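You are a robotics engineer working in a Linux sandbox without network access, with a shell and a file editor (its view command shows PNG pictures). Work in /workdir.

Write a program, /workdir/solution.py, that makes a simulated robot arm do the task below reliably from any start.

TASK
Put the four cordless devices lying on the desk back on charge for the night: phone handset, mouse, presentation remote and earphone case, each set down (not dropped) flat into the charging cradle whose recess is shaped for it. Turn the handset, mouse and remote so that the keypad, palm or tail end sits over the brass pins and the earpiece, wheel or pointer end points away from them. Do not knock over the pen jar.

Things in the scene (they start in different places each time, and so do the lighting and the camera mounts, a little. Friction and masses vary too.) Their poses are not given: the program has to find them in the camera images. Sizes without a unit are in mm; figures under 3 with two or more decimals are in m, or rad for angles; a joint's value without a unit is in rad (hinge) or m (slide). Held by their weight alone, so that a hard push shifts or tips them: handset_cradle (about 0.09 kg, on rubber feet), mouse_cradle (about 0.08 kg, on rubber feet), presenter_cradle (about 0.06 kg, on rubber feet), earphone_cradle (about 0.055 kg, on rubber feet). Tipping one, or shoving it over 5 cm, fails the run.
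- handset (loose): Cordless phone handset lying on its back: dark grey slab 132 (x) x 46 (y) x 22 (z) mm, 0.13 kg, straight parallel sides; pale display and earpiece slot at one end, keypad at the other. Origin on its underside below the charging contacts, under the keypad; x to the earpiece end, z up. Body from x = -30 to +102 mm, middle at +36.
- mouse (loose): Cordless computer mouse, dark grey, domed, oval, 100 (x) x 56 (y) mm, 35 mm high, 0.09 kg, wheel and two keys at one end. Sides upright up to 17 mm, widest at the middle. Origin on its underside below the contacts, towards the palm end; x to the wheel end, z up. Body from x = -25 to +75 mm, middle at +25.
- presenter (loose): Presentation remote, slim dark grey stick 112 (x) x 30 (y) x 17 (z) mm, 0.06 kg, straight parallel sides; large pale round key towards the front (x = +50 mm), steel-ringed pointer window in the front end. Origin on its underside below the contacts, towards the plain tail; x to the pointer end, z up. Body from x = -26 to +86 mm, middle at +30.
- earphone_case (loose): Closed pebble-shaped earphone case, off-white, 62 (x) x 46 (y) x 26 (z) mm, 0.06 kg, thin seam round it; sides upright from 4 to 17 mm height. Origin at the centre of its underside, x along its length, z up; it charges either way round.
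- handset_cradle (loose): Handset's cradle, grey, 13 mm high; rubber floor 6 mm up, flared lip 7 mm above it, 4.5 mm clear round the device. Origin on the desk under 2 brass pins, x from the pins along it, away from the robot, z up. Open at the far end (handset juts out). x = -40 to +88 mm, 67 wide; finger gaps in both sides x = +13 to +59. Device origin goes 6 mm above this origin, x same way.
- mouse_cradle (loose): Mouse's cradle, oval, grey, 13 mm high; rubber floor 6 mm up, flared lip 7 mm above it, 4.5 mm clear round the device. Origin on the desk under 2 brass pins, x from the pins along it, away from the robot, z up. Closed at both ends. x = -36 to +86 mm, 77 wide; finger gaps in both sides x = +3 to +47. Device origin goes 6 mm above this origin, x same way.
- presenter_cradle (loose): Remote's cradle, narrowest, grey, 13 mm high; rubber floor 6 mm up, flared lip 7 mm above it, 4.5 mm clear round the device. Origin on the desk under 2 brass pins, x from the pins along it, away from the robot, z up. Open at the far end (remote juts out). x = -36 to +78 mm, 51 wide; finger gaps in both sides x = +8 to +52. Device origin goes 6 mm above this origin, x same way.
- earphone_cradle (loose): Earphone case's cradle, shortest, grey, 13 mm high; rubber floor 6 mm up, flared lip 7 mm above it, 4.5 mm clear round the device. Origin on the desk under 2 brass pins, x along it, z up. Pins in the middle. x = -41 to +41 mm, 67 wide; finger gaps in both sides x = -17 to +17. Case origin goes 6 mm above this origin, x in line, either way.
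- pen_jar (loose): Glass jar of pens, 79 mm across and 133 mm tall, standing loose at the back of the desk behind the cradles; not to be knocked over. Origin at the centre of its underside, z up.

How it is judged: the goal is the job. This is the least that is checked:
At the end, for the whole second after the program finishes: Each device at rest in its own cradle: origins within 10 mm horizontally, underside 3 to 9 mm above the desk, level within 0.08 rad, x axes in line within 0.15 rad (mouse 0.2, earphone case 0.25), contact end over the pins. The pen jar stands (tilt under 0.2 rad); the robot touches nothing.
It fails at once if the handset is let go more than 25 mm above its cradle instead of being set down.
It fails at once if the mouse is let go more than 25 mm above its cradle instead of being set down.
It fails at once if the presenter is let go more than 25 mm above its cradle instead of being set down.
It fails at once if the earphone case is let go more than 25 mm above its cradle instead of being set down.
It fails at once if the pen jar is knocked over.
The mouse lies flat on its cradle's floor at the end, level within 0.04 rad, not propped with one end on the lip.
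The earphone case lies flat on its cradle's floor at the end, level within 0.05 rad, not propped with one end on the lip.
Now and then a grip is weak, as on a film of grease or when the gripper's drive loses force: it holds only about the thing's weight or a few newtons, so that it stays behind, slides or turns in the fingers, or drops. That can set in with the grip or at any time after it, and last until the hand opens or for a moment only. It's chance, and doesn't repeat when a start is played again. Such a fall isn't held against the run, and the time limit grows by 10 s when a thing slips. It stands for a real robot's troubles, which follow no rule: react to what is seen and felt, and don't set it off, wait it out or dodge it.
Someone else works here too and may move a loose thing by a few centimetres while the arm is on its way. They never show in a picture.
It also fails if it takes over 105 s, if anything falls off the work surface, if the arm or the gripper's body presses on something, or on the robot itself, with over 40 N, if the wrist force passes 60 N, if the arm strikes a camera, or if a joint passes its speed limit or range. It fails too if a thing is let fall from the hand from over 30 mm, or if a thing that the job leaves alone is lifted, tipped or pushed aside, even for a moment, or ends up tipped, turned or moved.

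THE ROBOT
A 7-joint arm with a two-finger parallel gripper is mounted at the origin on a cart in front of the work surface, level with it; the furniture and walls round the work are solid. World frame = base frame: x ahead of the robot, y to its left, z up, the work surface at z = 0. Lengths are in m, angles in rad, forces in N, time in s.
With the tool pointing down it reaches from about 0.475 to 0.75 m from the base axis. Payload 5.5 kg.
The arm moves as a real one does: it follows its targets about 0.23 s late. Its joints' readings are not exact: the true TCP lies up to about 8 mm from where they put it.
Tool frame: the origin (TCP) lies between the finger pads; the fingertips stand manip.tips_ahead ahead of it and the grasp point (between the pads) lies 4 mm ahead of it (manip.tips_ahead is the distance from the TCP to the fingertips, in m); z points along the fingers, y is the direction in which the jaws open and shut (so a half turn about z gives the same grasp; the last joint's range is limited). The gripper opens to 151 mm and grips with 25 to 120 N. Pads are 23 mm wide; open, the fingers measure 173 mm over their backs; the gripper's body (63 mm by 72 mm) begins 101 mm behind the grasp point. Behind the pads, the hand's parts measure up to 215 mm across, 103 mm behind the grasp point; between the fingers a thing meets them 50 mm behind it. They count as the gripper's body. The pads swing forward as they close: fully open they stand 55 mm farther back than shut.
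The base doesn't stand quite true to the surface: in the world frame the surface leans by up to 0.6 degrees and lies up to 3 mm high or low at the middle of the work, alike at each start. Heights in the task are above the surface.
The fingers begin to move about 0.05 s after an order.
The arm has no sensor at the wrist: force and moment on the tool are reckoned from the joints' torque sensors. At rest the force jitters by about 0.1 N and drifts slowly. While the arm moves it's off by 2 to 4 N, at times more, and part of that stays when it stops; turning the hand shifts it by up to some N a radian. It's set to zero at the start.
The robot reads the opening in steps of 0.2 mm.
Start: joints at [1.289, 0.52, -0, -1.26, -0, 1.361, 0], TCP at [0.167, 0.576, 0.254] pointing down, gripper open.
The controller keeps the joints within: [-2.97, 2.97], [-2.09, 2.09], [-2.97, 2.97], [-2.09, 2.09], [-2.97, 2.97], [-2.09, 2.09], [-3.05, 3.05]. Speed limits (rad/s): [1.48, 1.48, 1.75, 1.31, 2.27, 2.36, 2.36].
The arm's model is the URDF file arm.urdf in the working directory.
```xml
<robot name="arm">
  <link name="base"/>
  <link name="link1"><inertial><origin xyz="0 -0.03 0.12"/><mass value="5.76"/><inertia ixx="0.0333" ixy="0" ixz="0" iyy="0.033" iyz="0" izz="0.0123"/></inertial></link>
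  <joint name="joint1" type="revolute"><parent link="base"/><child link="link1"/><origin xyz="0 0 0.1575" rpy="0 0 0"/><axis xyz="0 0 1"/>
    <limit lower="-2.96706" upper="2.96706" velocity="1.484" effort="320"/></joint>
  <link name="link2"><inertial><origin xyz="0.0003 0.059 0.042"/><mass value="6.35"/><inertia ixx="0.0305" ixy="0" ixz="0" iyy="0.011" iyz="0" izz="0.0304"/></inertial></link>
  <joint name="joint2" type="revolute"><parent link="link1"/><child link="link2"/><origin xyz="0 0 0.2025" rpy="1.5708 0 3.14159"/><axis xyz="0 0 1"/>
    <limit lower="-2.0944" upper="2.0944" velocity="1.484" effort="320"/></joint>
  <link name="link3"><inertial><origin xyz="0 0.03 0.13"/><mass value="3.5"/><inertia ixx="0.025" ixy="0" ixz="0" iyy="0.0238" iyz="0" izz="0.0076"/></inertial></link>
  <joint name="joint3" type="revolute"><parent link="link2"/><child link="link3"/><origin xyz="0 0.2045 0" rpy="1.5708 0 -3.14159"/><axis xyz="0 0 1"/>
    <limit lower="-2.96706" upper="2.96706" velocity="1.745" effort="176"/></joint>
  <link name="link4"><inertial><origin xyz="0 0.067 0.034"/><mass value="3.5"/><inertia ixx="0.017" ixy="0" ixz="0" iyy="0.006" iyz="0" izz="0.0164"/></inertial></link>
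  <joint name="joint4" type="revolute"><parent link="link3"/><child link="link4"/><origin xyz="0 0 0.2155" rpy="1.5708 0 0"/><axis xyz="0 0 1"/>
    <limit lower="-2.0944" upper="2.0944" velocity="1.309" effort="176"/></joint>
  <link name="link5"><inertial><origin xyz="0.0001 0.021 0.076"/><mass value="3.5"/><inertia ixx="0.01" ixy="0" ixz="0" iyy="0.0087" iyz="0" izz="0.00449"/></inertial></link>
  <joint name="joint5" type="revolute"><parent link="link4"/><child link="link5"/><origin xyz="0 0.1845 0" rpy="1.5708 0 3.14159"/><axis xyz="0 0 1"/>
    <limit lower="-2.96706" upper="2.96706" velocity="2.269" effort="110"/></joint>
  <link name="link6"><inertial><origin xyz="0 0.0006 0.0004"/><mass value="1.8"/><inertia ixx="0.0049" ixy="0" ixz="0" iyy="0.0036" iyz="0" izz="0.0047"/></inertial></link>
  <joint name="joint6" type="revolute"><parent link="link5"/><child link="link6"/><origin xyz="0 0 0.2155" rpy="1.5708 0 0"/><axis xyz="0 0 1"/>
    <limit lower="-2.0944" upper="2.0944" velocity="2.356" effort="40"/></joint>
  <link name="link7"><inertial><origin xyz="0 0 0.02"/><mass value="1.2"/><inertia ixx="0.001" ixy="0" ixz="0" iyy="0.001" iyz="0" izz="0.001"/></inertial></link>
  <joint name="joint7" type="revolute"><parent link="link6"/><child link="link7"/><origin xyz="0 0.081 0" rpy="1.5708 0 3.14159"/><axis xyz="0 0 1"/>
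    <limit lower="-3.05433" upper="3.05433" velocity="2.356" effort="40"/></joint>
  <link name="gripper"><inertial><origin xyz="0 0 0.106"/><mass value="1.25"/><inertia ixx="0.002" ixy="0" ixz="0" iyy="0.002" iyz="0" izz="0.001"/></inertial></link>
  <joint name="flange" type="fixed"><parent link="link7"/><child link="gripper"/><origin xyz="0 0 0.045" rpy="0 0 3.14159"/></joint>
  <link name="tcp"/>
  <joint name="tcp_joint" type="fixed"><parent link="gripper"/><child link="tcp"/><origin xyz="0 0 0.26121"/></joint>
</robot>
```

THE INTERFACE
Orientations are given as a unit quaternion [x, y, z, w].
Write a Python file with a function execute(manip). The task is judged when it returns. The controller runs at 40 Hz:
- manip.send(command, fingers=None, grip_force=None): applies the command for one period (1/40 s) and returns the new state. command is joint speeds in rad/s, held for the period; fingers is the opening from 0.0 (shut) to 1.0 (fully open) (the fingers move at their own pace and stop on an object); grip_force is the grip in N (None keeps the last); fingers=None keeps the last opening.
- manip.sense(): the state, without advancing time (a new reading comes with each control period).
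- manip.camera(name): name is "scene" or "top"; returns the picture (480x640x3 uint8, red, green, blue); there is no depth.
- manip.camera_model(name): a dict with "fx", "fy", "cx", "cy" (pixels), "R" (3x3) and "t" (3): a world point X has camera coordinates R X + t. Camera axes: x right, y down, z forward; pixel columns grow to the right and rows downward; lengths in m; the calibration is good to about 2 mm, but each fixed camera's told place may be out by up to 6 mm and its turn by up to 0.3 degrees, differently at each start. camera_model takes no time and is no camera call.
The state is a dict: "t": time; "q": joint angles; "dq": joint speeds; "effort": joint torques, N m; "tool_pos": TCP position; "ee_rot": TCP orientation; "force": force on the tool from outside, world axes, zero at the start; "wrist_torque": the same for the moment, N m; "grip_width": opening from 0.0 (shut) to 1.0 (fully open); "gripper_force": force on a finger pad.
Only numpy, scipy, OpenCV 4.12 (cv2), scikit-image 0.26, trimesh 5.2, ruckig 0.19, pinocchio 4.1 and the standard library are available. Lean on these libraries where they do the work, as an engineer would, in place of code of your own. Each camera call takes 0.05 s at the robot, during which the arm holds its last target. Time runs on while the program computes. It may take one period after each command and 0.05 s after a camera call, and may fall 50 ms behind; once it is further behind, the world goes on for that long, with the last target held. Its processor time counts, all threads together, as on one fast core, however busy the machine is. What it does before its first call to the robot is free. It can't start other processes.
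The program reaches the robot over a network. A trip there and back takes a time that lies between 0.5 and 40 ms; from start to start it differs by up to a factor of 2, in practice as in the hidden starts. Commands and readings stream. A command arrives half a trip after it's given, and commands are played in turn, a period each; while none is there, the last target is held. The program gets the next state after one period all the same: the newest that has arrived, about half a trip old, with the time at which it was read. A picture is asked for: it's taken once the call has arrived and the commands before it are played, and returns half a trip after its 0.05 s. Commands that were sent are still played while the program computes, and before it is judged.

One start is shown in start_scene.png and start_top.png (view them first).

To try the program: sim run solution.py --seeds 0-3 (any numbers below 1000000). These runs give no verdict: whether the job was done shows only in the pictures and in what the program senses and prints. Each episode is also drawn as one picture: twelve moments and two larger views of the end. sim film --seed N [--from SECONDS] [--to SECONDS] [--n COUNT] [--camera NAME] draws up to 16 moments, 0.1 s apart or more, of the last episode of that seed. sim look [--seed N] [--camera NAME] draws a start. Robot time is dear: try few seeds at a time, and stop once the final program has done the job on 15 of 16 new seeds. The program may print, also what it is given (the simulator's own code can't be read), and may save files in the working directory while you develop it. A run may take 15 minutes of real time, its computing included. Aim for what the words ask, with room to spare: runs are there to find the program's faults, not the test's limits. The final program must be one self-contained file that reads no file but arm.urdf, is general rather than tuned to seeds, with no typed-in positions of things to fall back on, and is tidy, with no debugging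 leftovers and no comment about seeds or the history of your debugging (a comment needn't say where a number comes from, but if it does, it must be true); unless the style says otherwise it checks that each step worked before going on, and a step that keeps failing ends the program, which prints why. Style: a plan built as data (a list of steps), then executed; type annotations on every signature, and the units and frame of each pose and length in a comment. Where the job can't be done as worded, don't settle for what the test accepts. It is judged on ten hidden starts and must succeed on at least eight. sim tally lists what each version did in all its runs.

View /workdir/start_scene.png

View /workdir/start_top.png

```bash
cd /workdir; ls -la; sim --help; sim run --help; sim look --help; sim film --help; nproc; python3 -V
```

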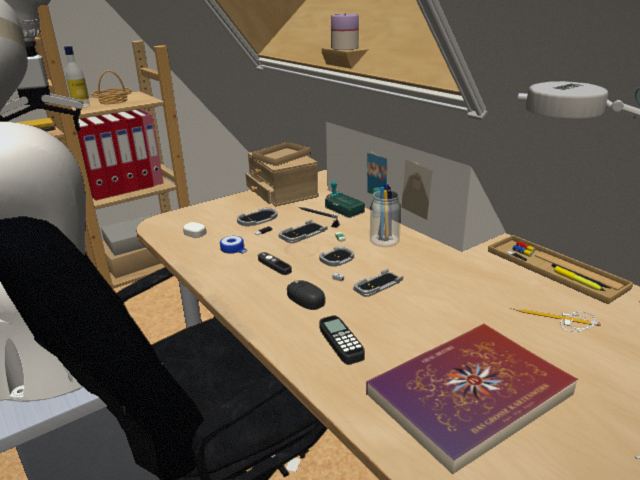

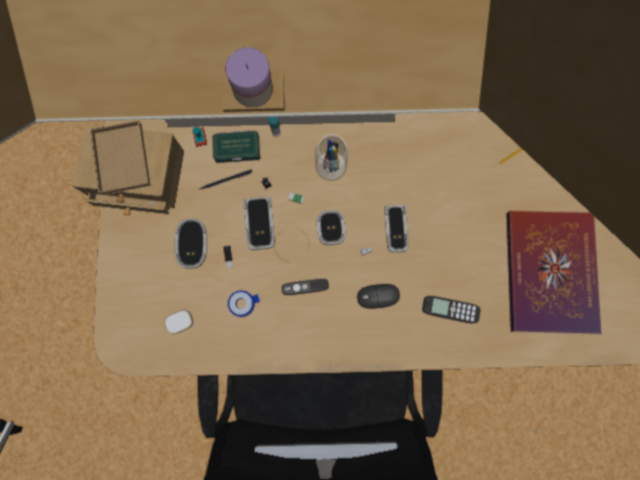

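```text
total 804
drwxr-xr-x  3 agent agent   4096 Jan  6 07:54 .
drwxr-xr-x 23 root  root    4096 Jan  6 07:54 ..
-rw-r--r--  1 agent agent   3295 Jan  1  1970 arm.urdf
drwxr-xr-x  2 agent agent   4096 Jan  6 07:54 pics
-rw-r--r--  1 agent agent 494448 Jan  1  1970 start_scene.png
-rw-r--r--  1 agent agent 309023 Jan  1  1970 start_top.png
usage: sim [-h] {run,look,film,tally} ...

positional arguments:
  {run,look,film,tally}

options:
  -h, --help            show this help message and exit
usage: sim run [-h] [--seeds SEEDS] [--film] program

positional arguments:
  program

options:
  -h, --help     show this help message and exit
  --seeds SEEDS
  --film
usage: sim look [-h] [--seed SEED] [--camera CAMERA]

options:
  -h, --help       show this help message and exit
  --seed SEED
  --camera CAMERA
usage: sim film [-h] [--seed SEED] [--from START] [--to STOP] [--n N]
                [--camera CAMERA]

options:
  -h, --help       show this help message and exit
  --seed SEED
  --from START
  --to STOP
  --n N
  --camera CAMERA
4
Python 3.13.15
```

```bash
cd /workdir; mkdir -p data; cat > probe.py <<'E'
import numpy as np, pickle, time, os
def execute(manip):
    d={}
    for c in ("top","scene"):
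        d[c]=[manip.camera(c) for _ in range(4)]
        d[c+"_m"]=manip.camera_model(c)
    d['s']=manip.sense()
    print(d['s'], d['top_m'], d['scene_m'], manip.tips_ahead, [a for a in dir(manip) if a[0]!='_'])
    pickle.dump(d,open(f"data/p_{time.time():.3f}.pkl","wb"))
E
sim run probe.py --seeds 0-1; ls data pics; sim look --seed 2; sim look --seed 2 --camera top; ls pics
```

```text
seed 0: ran (1.82 s)
  peaks (forces smoothed over 0.04 s; joint_speed as a share of its limit): {'wrist_N': 0.02, 'joint_speed': 0.0}
  printed:
    {'t': 0.5167, 'q': array([ 1.28899995e+00,  5.20202711e-01,  1.71348360e-06, -1.26020134e+00,
            1.48659073e-06,  1.36119940e+00,  1.80224321e-06]), 'dq': array([-8.33167728e-04, -9.07205516e-04,  1.17140051e-03, -3.36121111e-04,
            9.17214226e-05,  1.48811152e-03,  1.32907961e-04]), 'effort': array([ 5.24699991e-01, -5.78511286e+01, -1.63732009e-01,  2.72750014e+01,
           -6.25203612e-01, -1.05752990e-02, -8.03123411e-03]), 'tool_pos': array([0.16684871, 0.57633913, 0.25399925]), 'ee_rot': array([ 7.99400470e-01,  6.00798542e-01, -5.00713813e-06,  2.32100908e-06]), 'force': array([ 0.0778592 , -0.05917157, -0.02028689]), 'wrist_torque': array([-0.00923432,  0.00162975, -0.00091424]), 'gripper_force': 0.0, 'grip_width': 1.0005039787798409} {'fx': 559.9017623033725, 'fy': 559.9017623033725, 'cx': 317.7382237511477, 'cy': 237.99743385441738, 'R': array([[ 0.00253885, -0.99996785,  0.00760579],
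           [-0.98038214, -0.00398801, -0.19706584],
           [ 0.19708984, -0.00695626, -0.98036075]]), 't': array([0.02116238, 0.62331393, 1.22995196])} {'fx': 536.4116490350635, 'fy': 536.4116490350635, 'cx': 320.342952774243, 'cy': 240.65650566012144, 'R': array([[ 0.82171879, -0.56956764, -0.01925975],
           [-0.2752037 , -0.36699092, -0.88858347],
           [ 0.49904024,  0.73546609, -0.45831046]]), 't': array([-0.49795094,  0.19933386,  1.03788073])} 0.022 ['PlanningError', 'camera', 'camera_model', 'send', 'sense', 'tips_ahead']
seed 1: ran (1.86 s)
  peaks (forces smoothed over 0.04 s; joint_speed as a share of its limit): {'wrist_N': 0.02, 'joint_speed': 0.0}
  printed:
    {'t': 0.55, 'q': array([ 1.28899943e+00,  5.20198602e-01,  8.97329091e-07, -1.26020134e+00,
            2.15880182e-06,  1.36120096e+00,  1.09015569e-06]), 'dq': array([ 8.82225504e-04, -4.54850136e-04, -7.97813013e-05, -8.96391021e-04,
           -1.60063920e-04, -1.70989835e-04,  6.59663285e-04]), 'effort': array([ 5.39399911e-01, -5.78789348e+01, -1.55918732e-01,  2.72416424e+01,
           -6.44981764e-01,  4.77416993e-02,  3.00424912e-03]), 'tool_pos': array([0.16684917, 0.57633882, 0.25400172]), 'ee_rot': array([ 7.99400667e-01,  6.00798280e-01, -4.06589846e-06,  1.45609449e-06]), 'force': array([-0.02931044, -0.00962151,  0.16700352]), 'wrist_torque': array([-0.00657472,  0.00674586, -0.00131929]), 'gripper_force': 0.0, 'grip_width': 1.0005039787798409} {'fx': 559.9017623033725, 'fy': 559.9017623033725, 'cx': 317.7382237511477, 'cy': 237.99743385441738, 'R': array([[-0.01911217, -0.99978036,  0.00860026],
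           [-0.98473892,  0.01733498, -0.1731726 ],
           [ 0.17298548, -0.01177872, -0.98485394]]), 't': array([0.01713932, 0.59172669, 1.24050512])} {'fx': 536.4116490350635, 'fy': 536.4116490350635, 'cx': 320.342952774243, 'cy': 240.65650566012144, 'R': array([[ 0.82381443, -0.56681475,  0.00712897],
           [-0.25435734, -0.38086622, -0.88895628],
           [ 0.50658872,  0.7305217 , -0.45793658]]), 't': array([-0.51502469,  0.20070842,  1.01285112])} 0.022 ['PlanningError', 'camera', 'camera_model', 'send', 'sense', 'tips_ahead']
2 run
data:
p_1799222131.417.pkl
p_1799222131.488.pkl

pics:
picture: /workdir/pics/look_1.png
picture: /workdir/pics/look_2.png
look_1.png
look_2.png
```

```bash
cd /workdir; cat > v.py <<'E'
import pickle,glob,cv2,numpy as np
for i,f in enumerate(sorted(glob.glob('data/p_*.pkl'))):
    d=pickle.load(open(f,'rb'))
    for c in ('top','scene'):
        m=d[c+'_m'];print(c,-m['R'].T@m['t'], np.std(np.array(d[c],float),0).mean())
    cv2.imwrite(f'pics/t{i}.png',cv2.resize(d['top'][0][120:370,130:520,::-1],None,fx=4,fy=4,interpolation=cv2.INTER_CUBIC))
    cv2.imwrite(f'pics/s{i}.png',cv2.resize(d['scene'][0][150:400,130:480,::-1],None,fx=4,fy=4,interpolation=cv2.INTER_CUBIC))
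E
python3 v.py
```

View /workdir/pics/t0.png

View /workdir/pics/s0.png

View /workdir/pics/t1.png

View /workdir/pics/s1.png

View /workdir/pics/look_2.png

```text
top [0.36862109 0.03220334 1.32846955] 0.36284635355560774
scene [-0.05391119 -0.9737891   0.64320596] 1.190666341644163
top [0.3684345  0.02148955 1.32403981] 0.3765757736003751
scene [-0.03776252 -0.95539026  0.64591418] 1.3303544915690755
```

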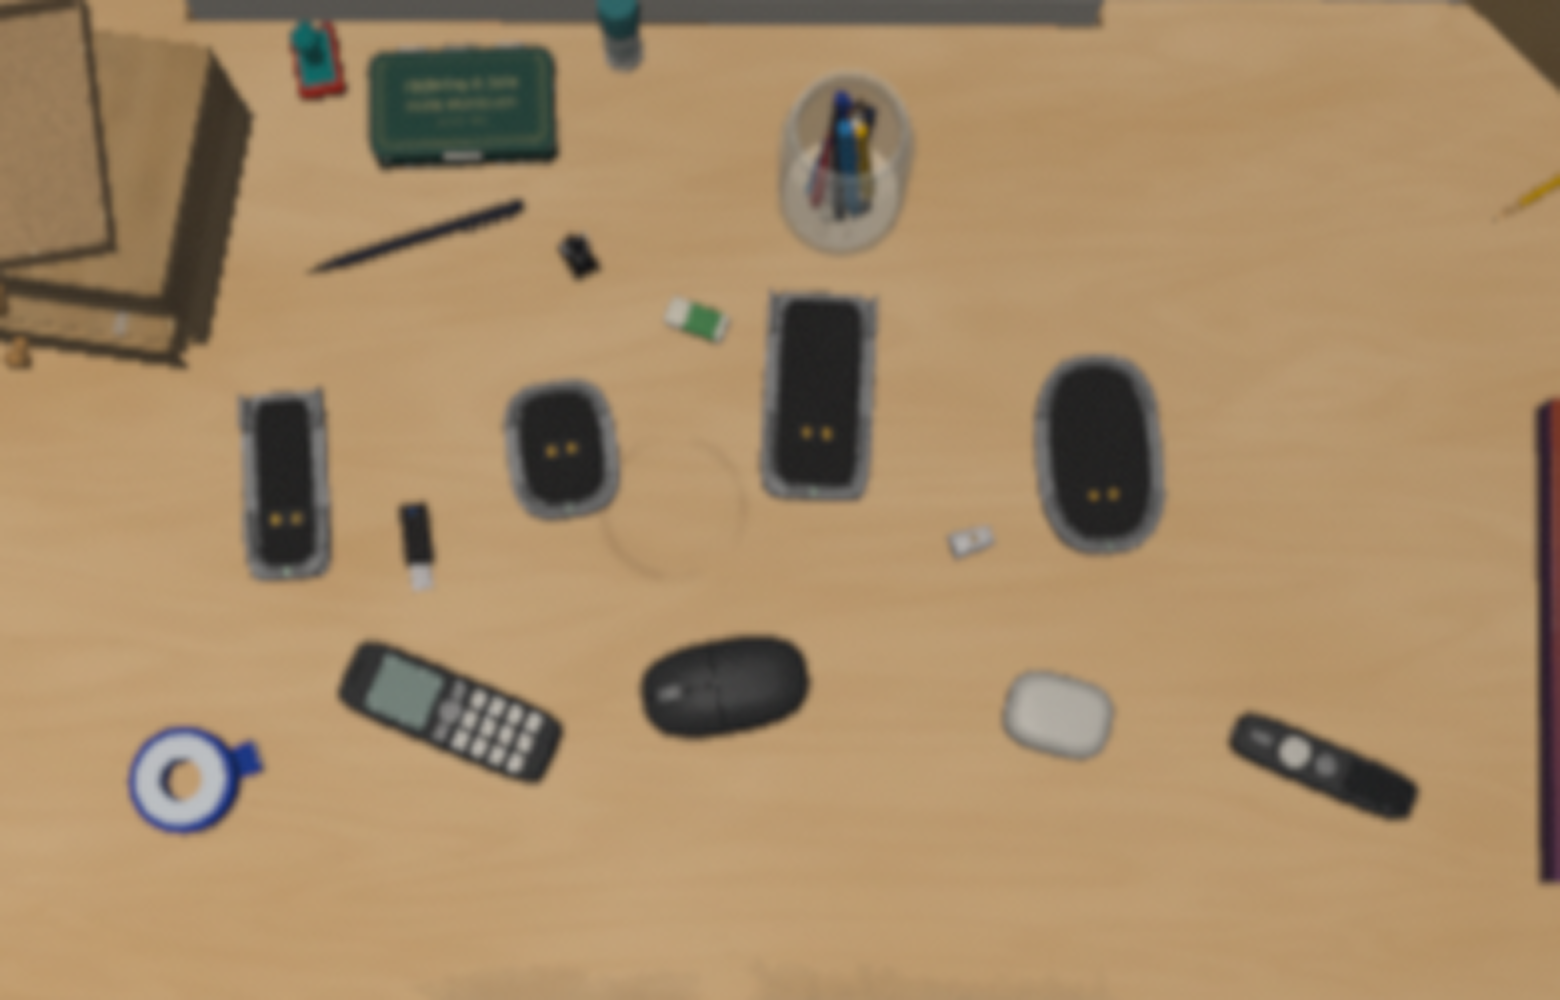

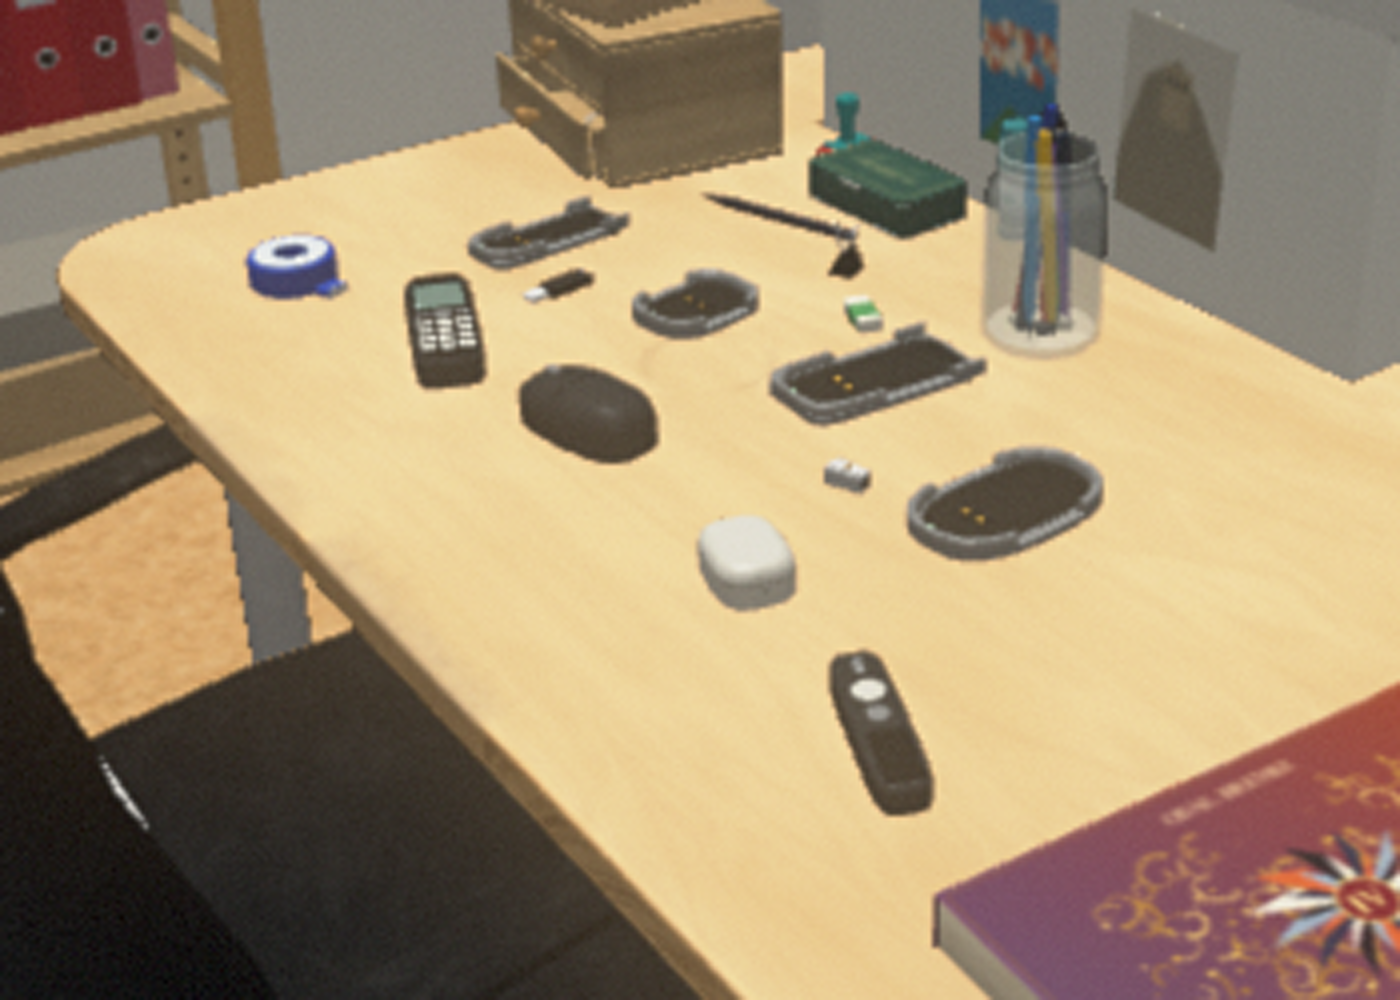

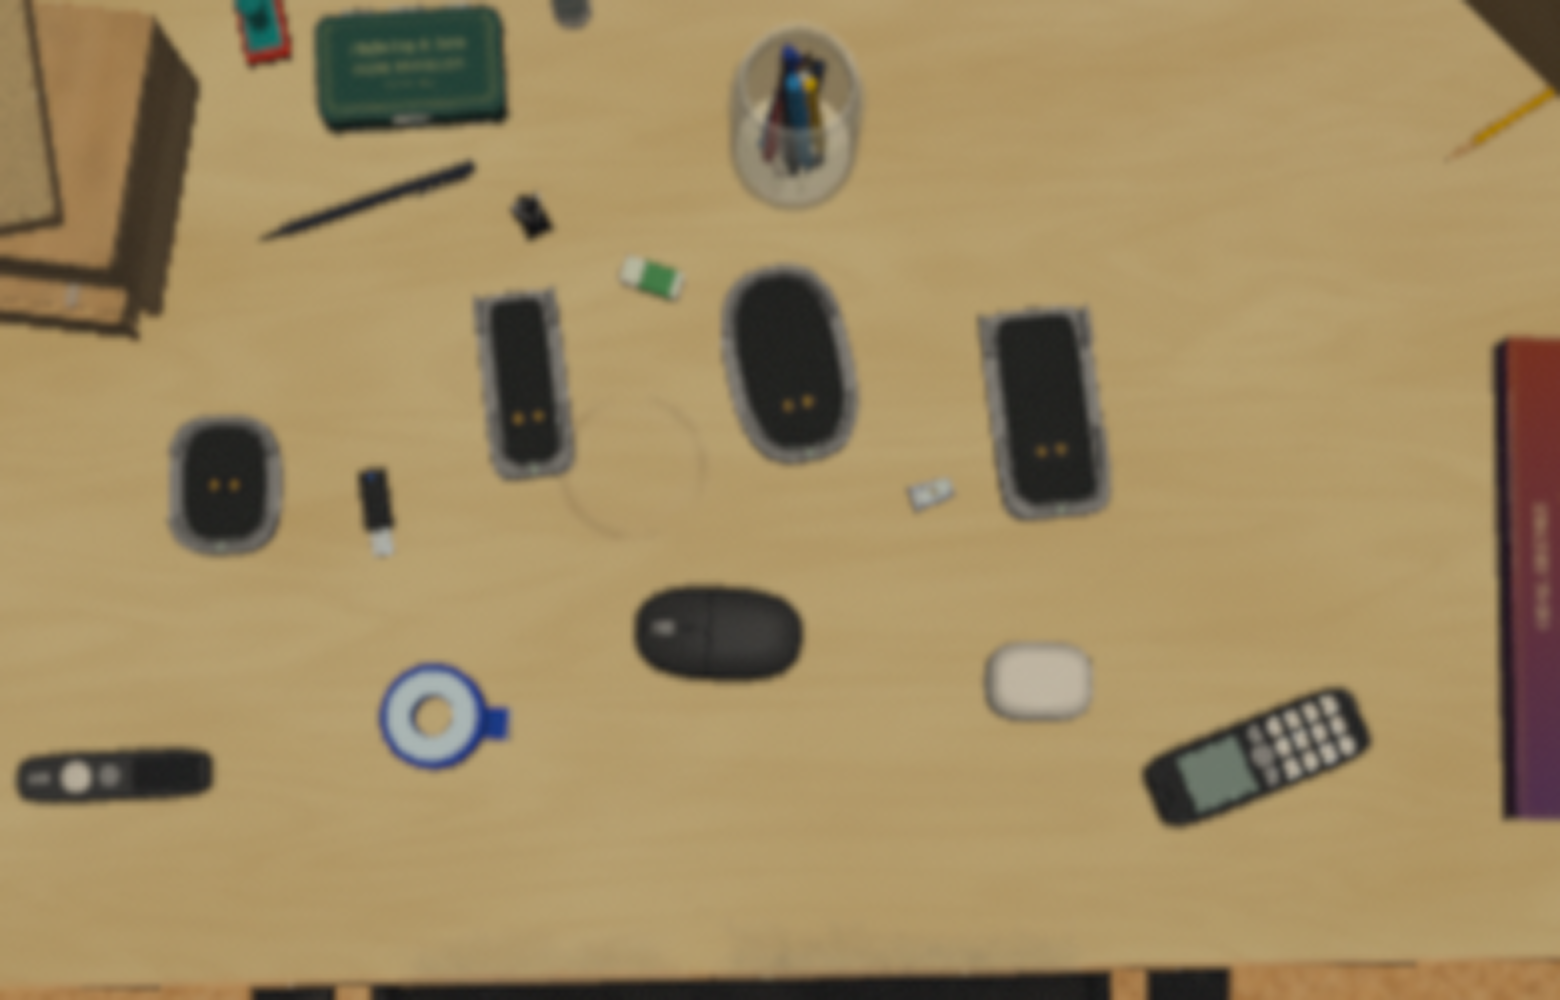

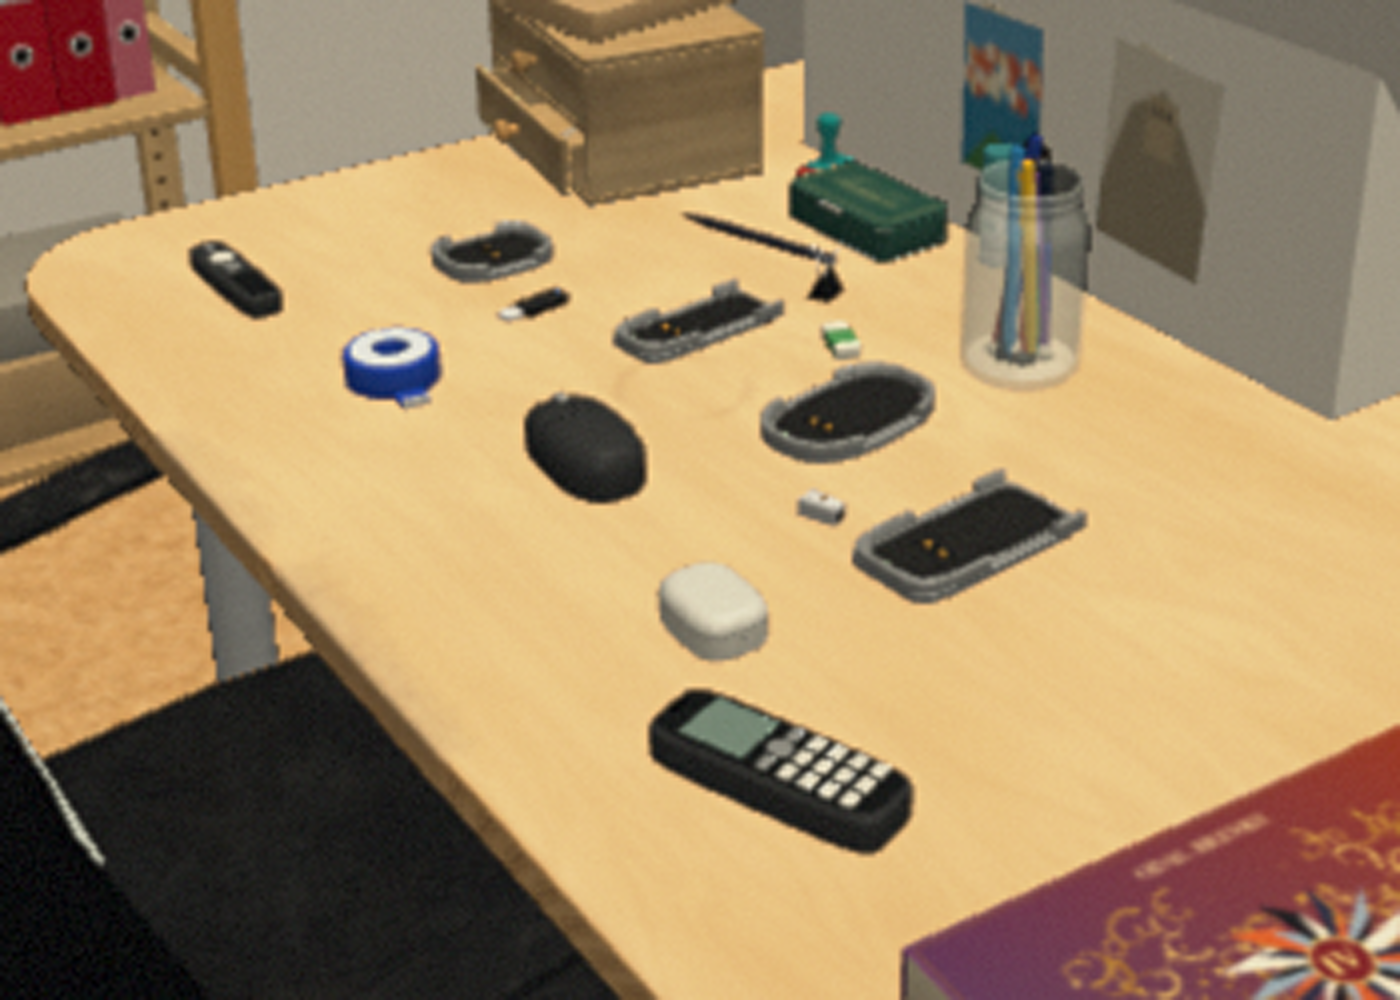

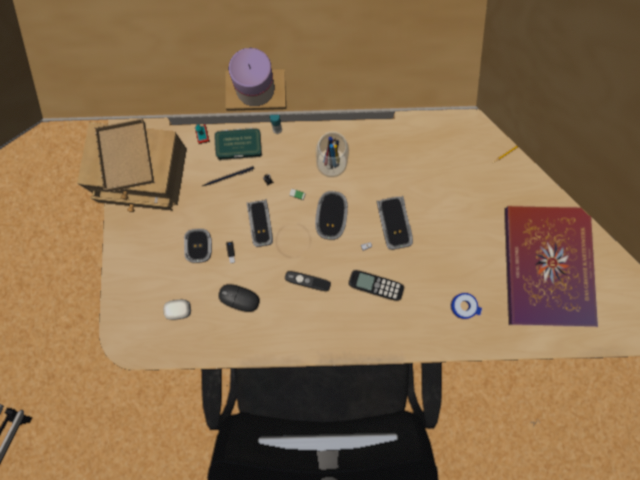

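```bash
cd /workdir; cat > v2.py <<'E'
import pickle,glob,cv2,numpy as np
for i,f in enumerate(sorted(glob.glob('data/p_*.pkl'))):
    d=pickle.load(open(f,'rb'))
    m=d['top_m'];K=np.array([[m['fx'],0,m['cx']],[0,m['fy'],m['cy']],[0,0,1]])
    H=K@np.c_[m['R'][:,:2],m['t']]
    # col -> y=0.5-c/1500 ; row -> x=0.95-r/1500
    A=np.array([[0,-1/1500,.95],[-1/1500,0,.5],[0,0,1]])
    im=np.mean(d['top'],0).astype(np.float32)
    r=cv2.warpPerspective(im,H@A,(1500,950),flags=cv2.WARP_INVERSE_MAP|cv2.INTER_CUBIC)
    r=r.clip(0,255).astype(np.uint8)[...,::-1].copy()
    for k in range(10):
        cv2.line(r,(k*150,0),(k*150,950),(255,0,0));cv2.putText(r,'%.1f'%(.5-k*.1),(k*150,20),0,.6,(255,0,0))
        cv2.line(r,(0,75+k*150),(1500,75+k*150),(255,0,0));cv2.putText(r,'%.1f'%(.9-k*.1),(0,75+k*150),0,.6,(255,0,0))
    cv2.imwrite(f'pics/r{i}.png',r)
E
python3 v2.py
cat > probe2.py <<'E'
import numpy as np, pickle, time, pinocchio as pin
from ruckig import Ruckig, InputParameter, Trajectory
M=pin.buildModelFromUrdf('arm.urdf');D=M.createData();F=M.getFrameId('tcp')
def fk(q):
    pin.framesForwardKinematics(M,D,q);return D.oMf[F].copy()
def ik(p,yaw,q):
    c,s=np.cos(yaw),np.sin(yaw)
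    R=np.array([[-c,-s,0],[-s,c,0],[0,0,-1.]]);q=q.copy();J_=[0,1,3,4,5,6]
    for _ in range(20):
        T=fk(q);e=np.r_[p-T.translation,pin.log3(R@T.rotation.T)]
        if np.linalg.norm(e)<1e-6:break
        J=pin.computeFrameJacobian(M,D,q,F,pin.LOCAL_WORLD_ALIGNED)[:,J_]
        q[J_]+=np.linalg.solve(J,e)
    return q
def execute(manip):
    log=[];pics=[]
    s=manip.sense();S={'q':s['q'].copy()}
    T=fk(S['q']);print(T)
    S['x']=np.r_[T.translation,np.arctan2(-T.rotation[0,1],T.rotation[1,1])];print(S['x'])
    def step(x,tag,**k):
        q=ik(x[:3],x[3],S['q']);s=manip.send((q-S['q'])*40,**k);S['q']=q;S['x']=np.array(x)
        log.append(dict(s,x=np.array(x),qt=q,tag=tag));return s
    def go(x,T,**k):
        a=S['x'].copy();n=int(T*40)
        for i in range(1,n+1):
            u=i/n;step(a+(np.array(x)-a)*u**3*(10-15*u+6*u*u),'go',**k)
    def wait(T,**k):
        for i in range(int(T*40)):s=step(S['x'],'wait',**k)
        return s
    def snap():
        pics.append(dict(top=manip.camera('top'),scene=manip.camera('scene'),s=manip.sense()))
    def touch(v):
        s=wait(.3);f0=s['force'][2];x=S['x'].copy()
        while x[2]>-0.03:
            x[2]-=v/40;s=step(x,'touch')
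            if s['force'][2]-f0>7:break
        z=s['tool_pos'].copy();w=s['grip_width'];s=wait(.5);print('touch',v,z,w,x[2],s['tool_pos'][2],s['force'])
        return x
    snap()
    go([.5,.3,.15,0],2.5,fingers=0.)
    go([.56,.15,.045,0],1.5);wait(.5);snap()
    x=touch(.012);snap();x[2]+=.02;go(x,.6)
    wait(1.2,fingers=.3);x=touch(.02);snap();x[2]+=.02;go(x,.6)
    wait(1.2,fingers=.6);x=touch(.02);snap();x[2]+=.08;go(x,.8)
    go([.56,-.25,.08,0],2,fingers=0);go([.56,-.25,.04,0],.7);x=touch(.02);snap();x[2]+=.1;go(x,.8)
    go([.5,-.3,.08,np.pi/2],2,fingers=.6);wait(.5);snap()
    go([.5,.3,.08,np.pi/2],2.5);wait(.5);snap()
    pickle.dump(dict(log=log,pics=pics,m={c:manip.camera_model(c) for c in('top','scene')}),open('data/e2.pkl','wb'))
E
```

View /workdir/pics/r0.png

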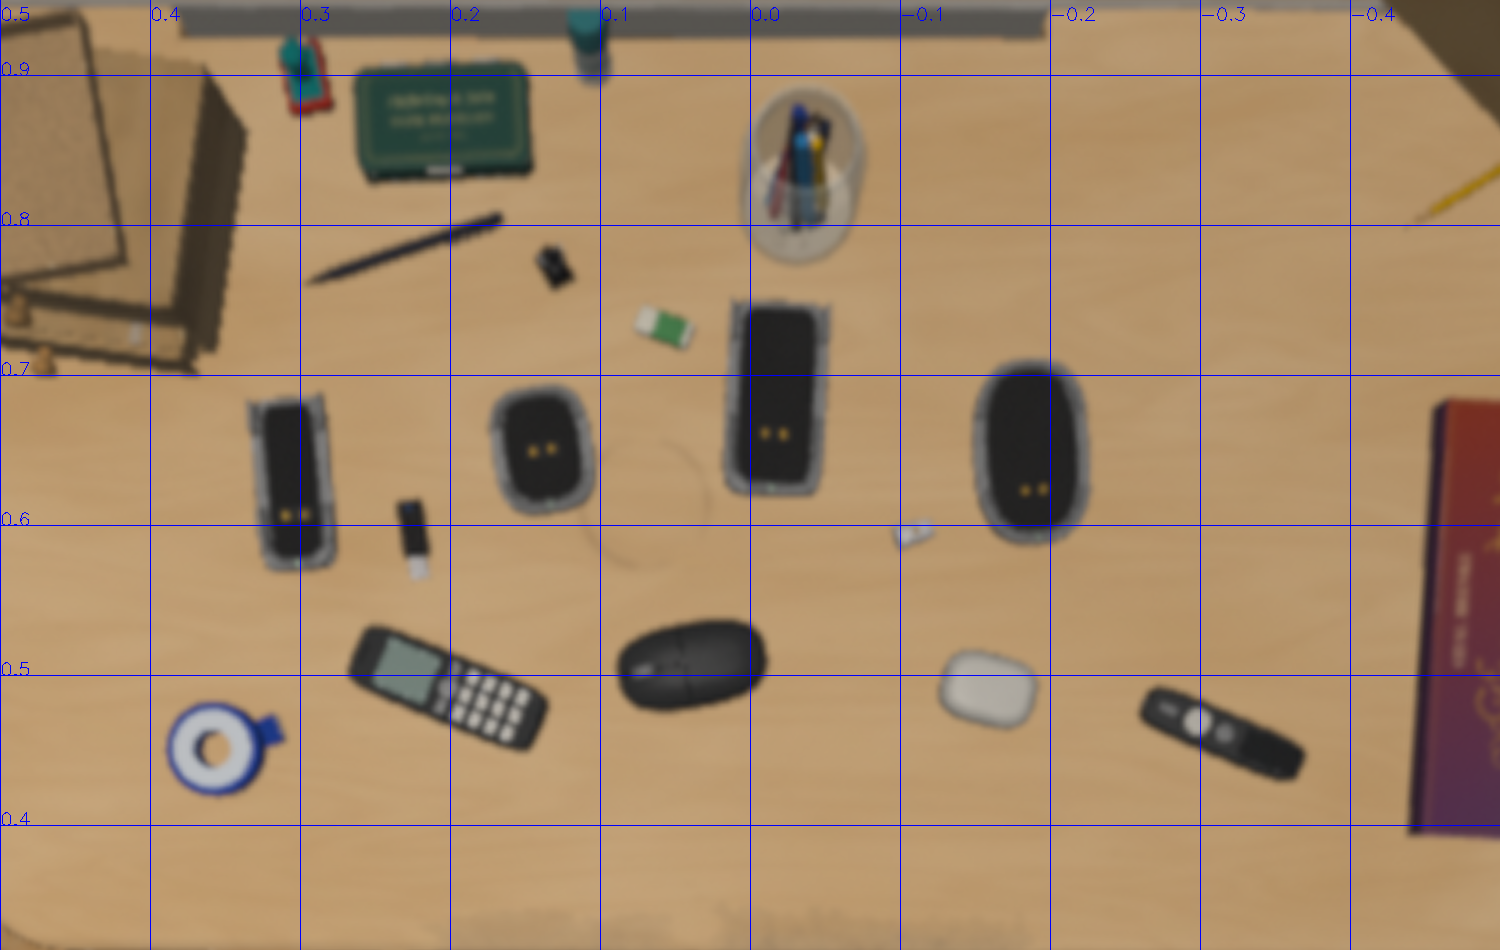

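```bash
cd /workdir; sed -i 's/\.56,\.15/.57,.12/' probe2.py; sim run probe2.py --seeds 0; cat > v3.py <<'E'
import pickle,cv2,numpy as np
d=pickle.load(open('data/e2.pkl','rb'))
P=d['pics'][1:]
cv2.imwrite('pics/a.png',np.vstack([np.hstack([p['scene'][...,::-1] for p in P[i:i+3]]) for i in (0,4)]+[np.hstack([P[i]['top'][...,::-1] for i in (1,5,6)])]))
cv2.imwrite('pics/b.png',np.vstack([np.hstack([cv2.resize(P[j]['scene'][130:350,180:420,::-1] if j!=6 else P[j]['scene'][70:290,110:350,::-1],None,fx=3.5,fy=3.5,interpolation=cv2.INTER_CUBIC) for j in i]) for i in ((1,3),(5,6))]))
L=d['log']
np.set_printoptions(precision=4,suppress=True,linewidth=200)
for i,l in enumerate(L):
    if l['tag']=='touch' and L[i+1]['tag']!='touch':
        for k in list(range(i-60,i-12,6))+list(range(i-12,i+20,2)): print(L[k]['tag'],round(L[k]['t'],3),L[k]['x'][2].round(4),L[k]['tool_pos'][2].round(4),L[k]['force'].round(1),round(L[k]['grip_width'],3),L[k]['gripper_force'])
        print()
E
python3 v3.py
```

View /workdir/pics/a.png

View /workdir/pics/b.png

```text
seed 0: stopped at 6.92 s: the force at the wrist passed 60 N (6.92 s)
  peaks (forces smoothed over 0.04 s; joint_speed as a share of its limit): {'wrist_N': 60.63, 'joint_speed': 0.81}
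  printed:
      R =
         0.27808     0.960558 -3.57079e-06
        0.960558     -0.27808 -6.24678e-06
    -6.99336e-06 -1.69285e-06           -1
      p = 0.166851 0.576339 0.254002
    
    [ 0.16685067  0.57633928  0.25400205 -1.85259062]
seed 0 drawn, picture: /workdir/pics/film_3_0.png
1 run
Traceback (most recent call last):
  File "/workdir/v3.py", line 2, in <module>
    d=pickle.load(open('data/e2.pkl','rb'))
                  ~~~~^^^^^^^^^^^^^^^^^^^^
FileNotFoundError: [Errno 2] No such file or directory: 'data/e2.pkl'
```

```text
The path /workdir/pics/a.png does not exist. Please provide a valid path.
```

```text
The path /workdir/pics/b.png does not exist. Please provide a valid path.
```

View /workdir/pics/film_3_0.png

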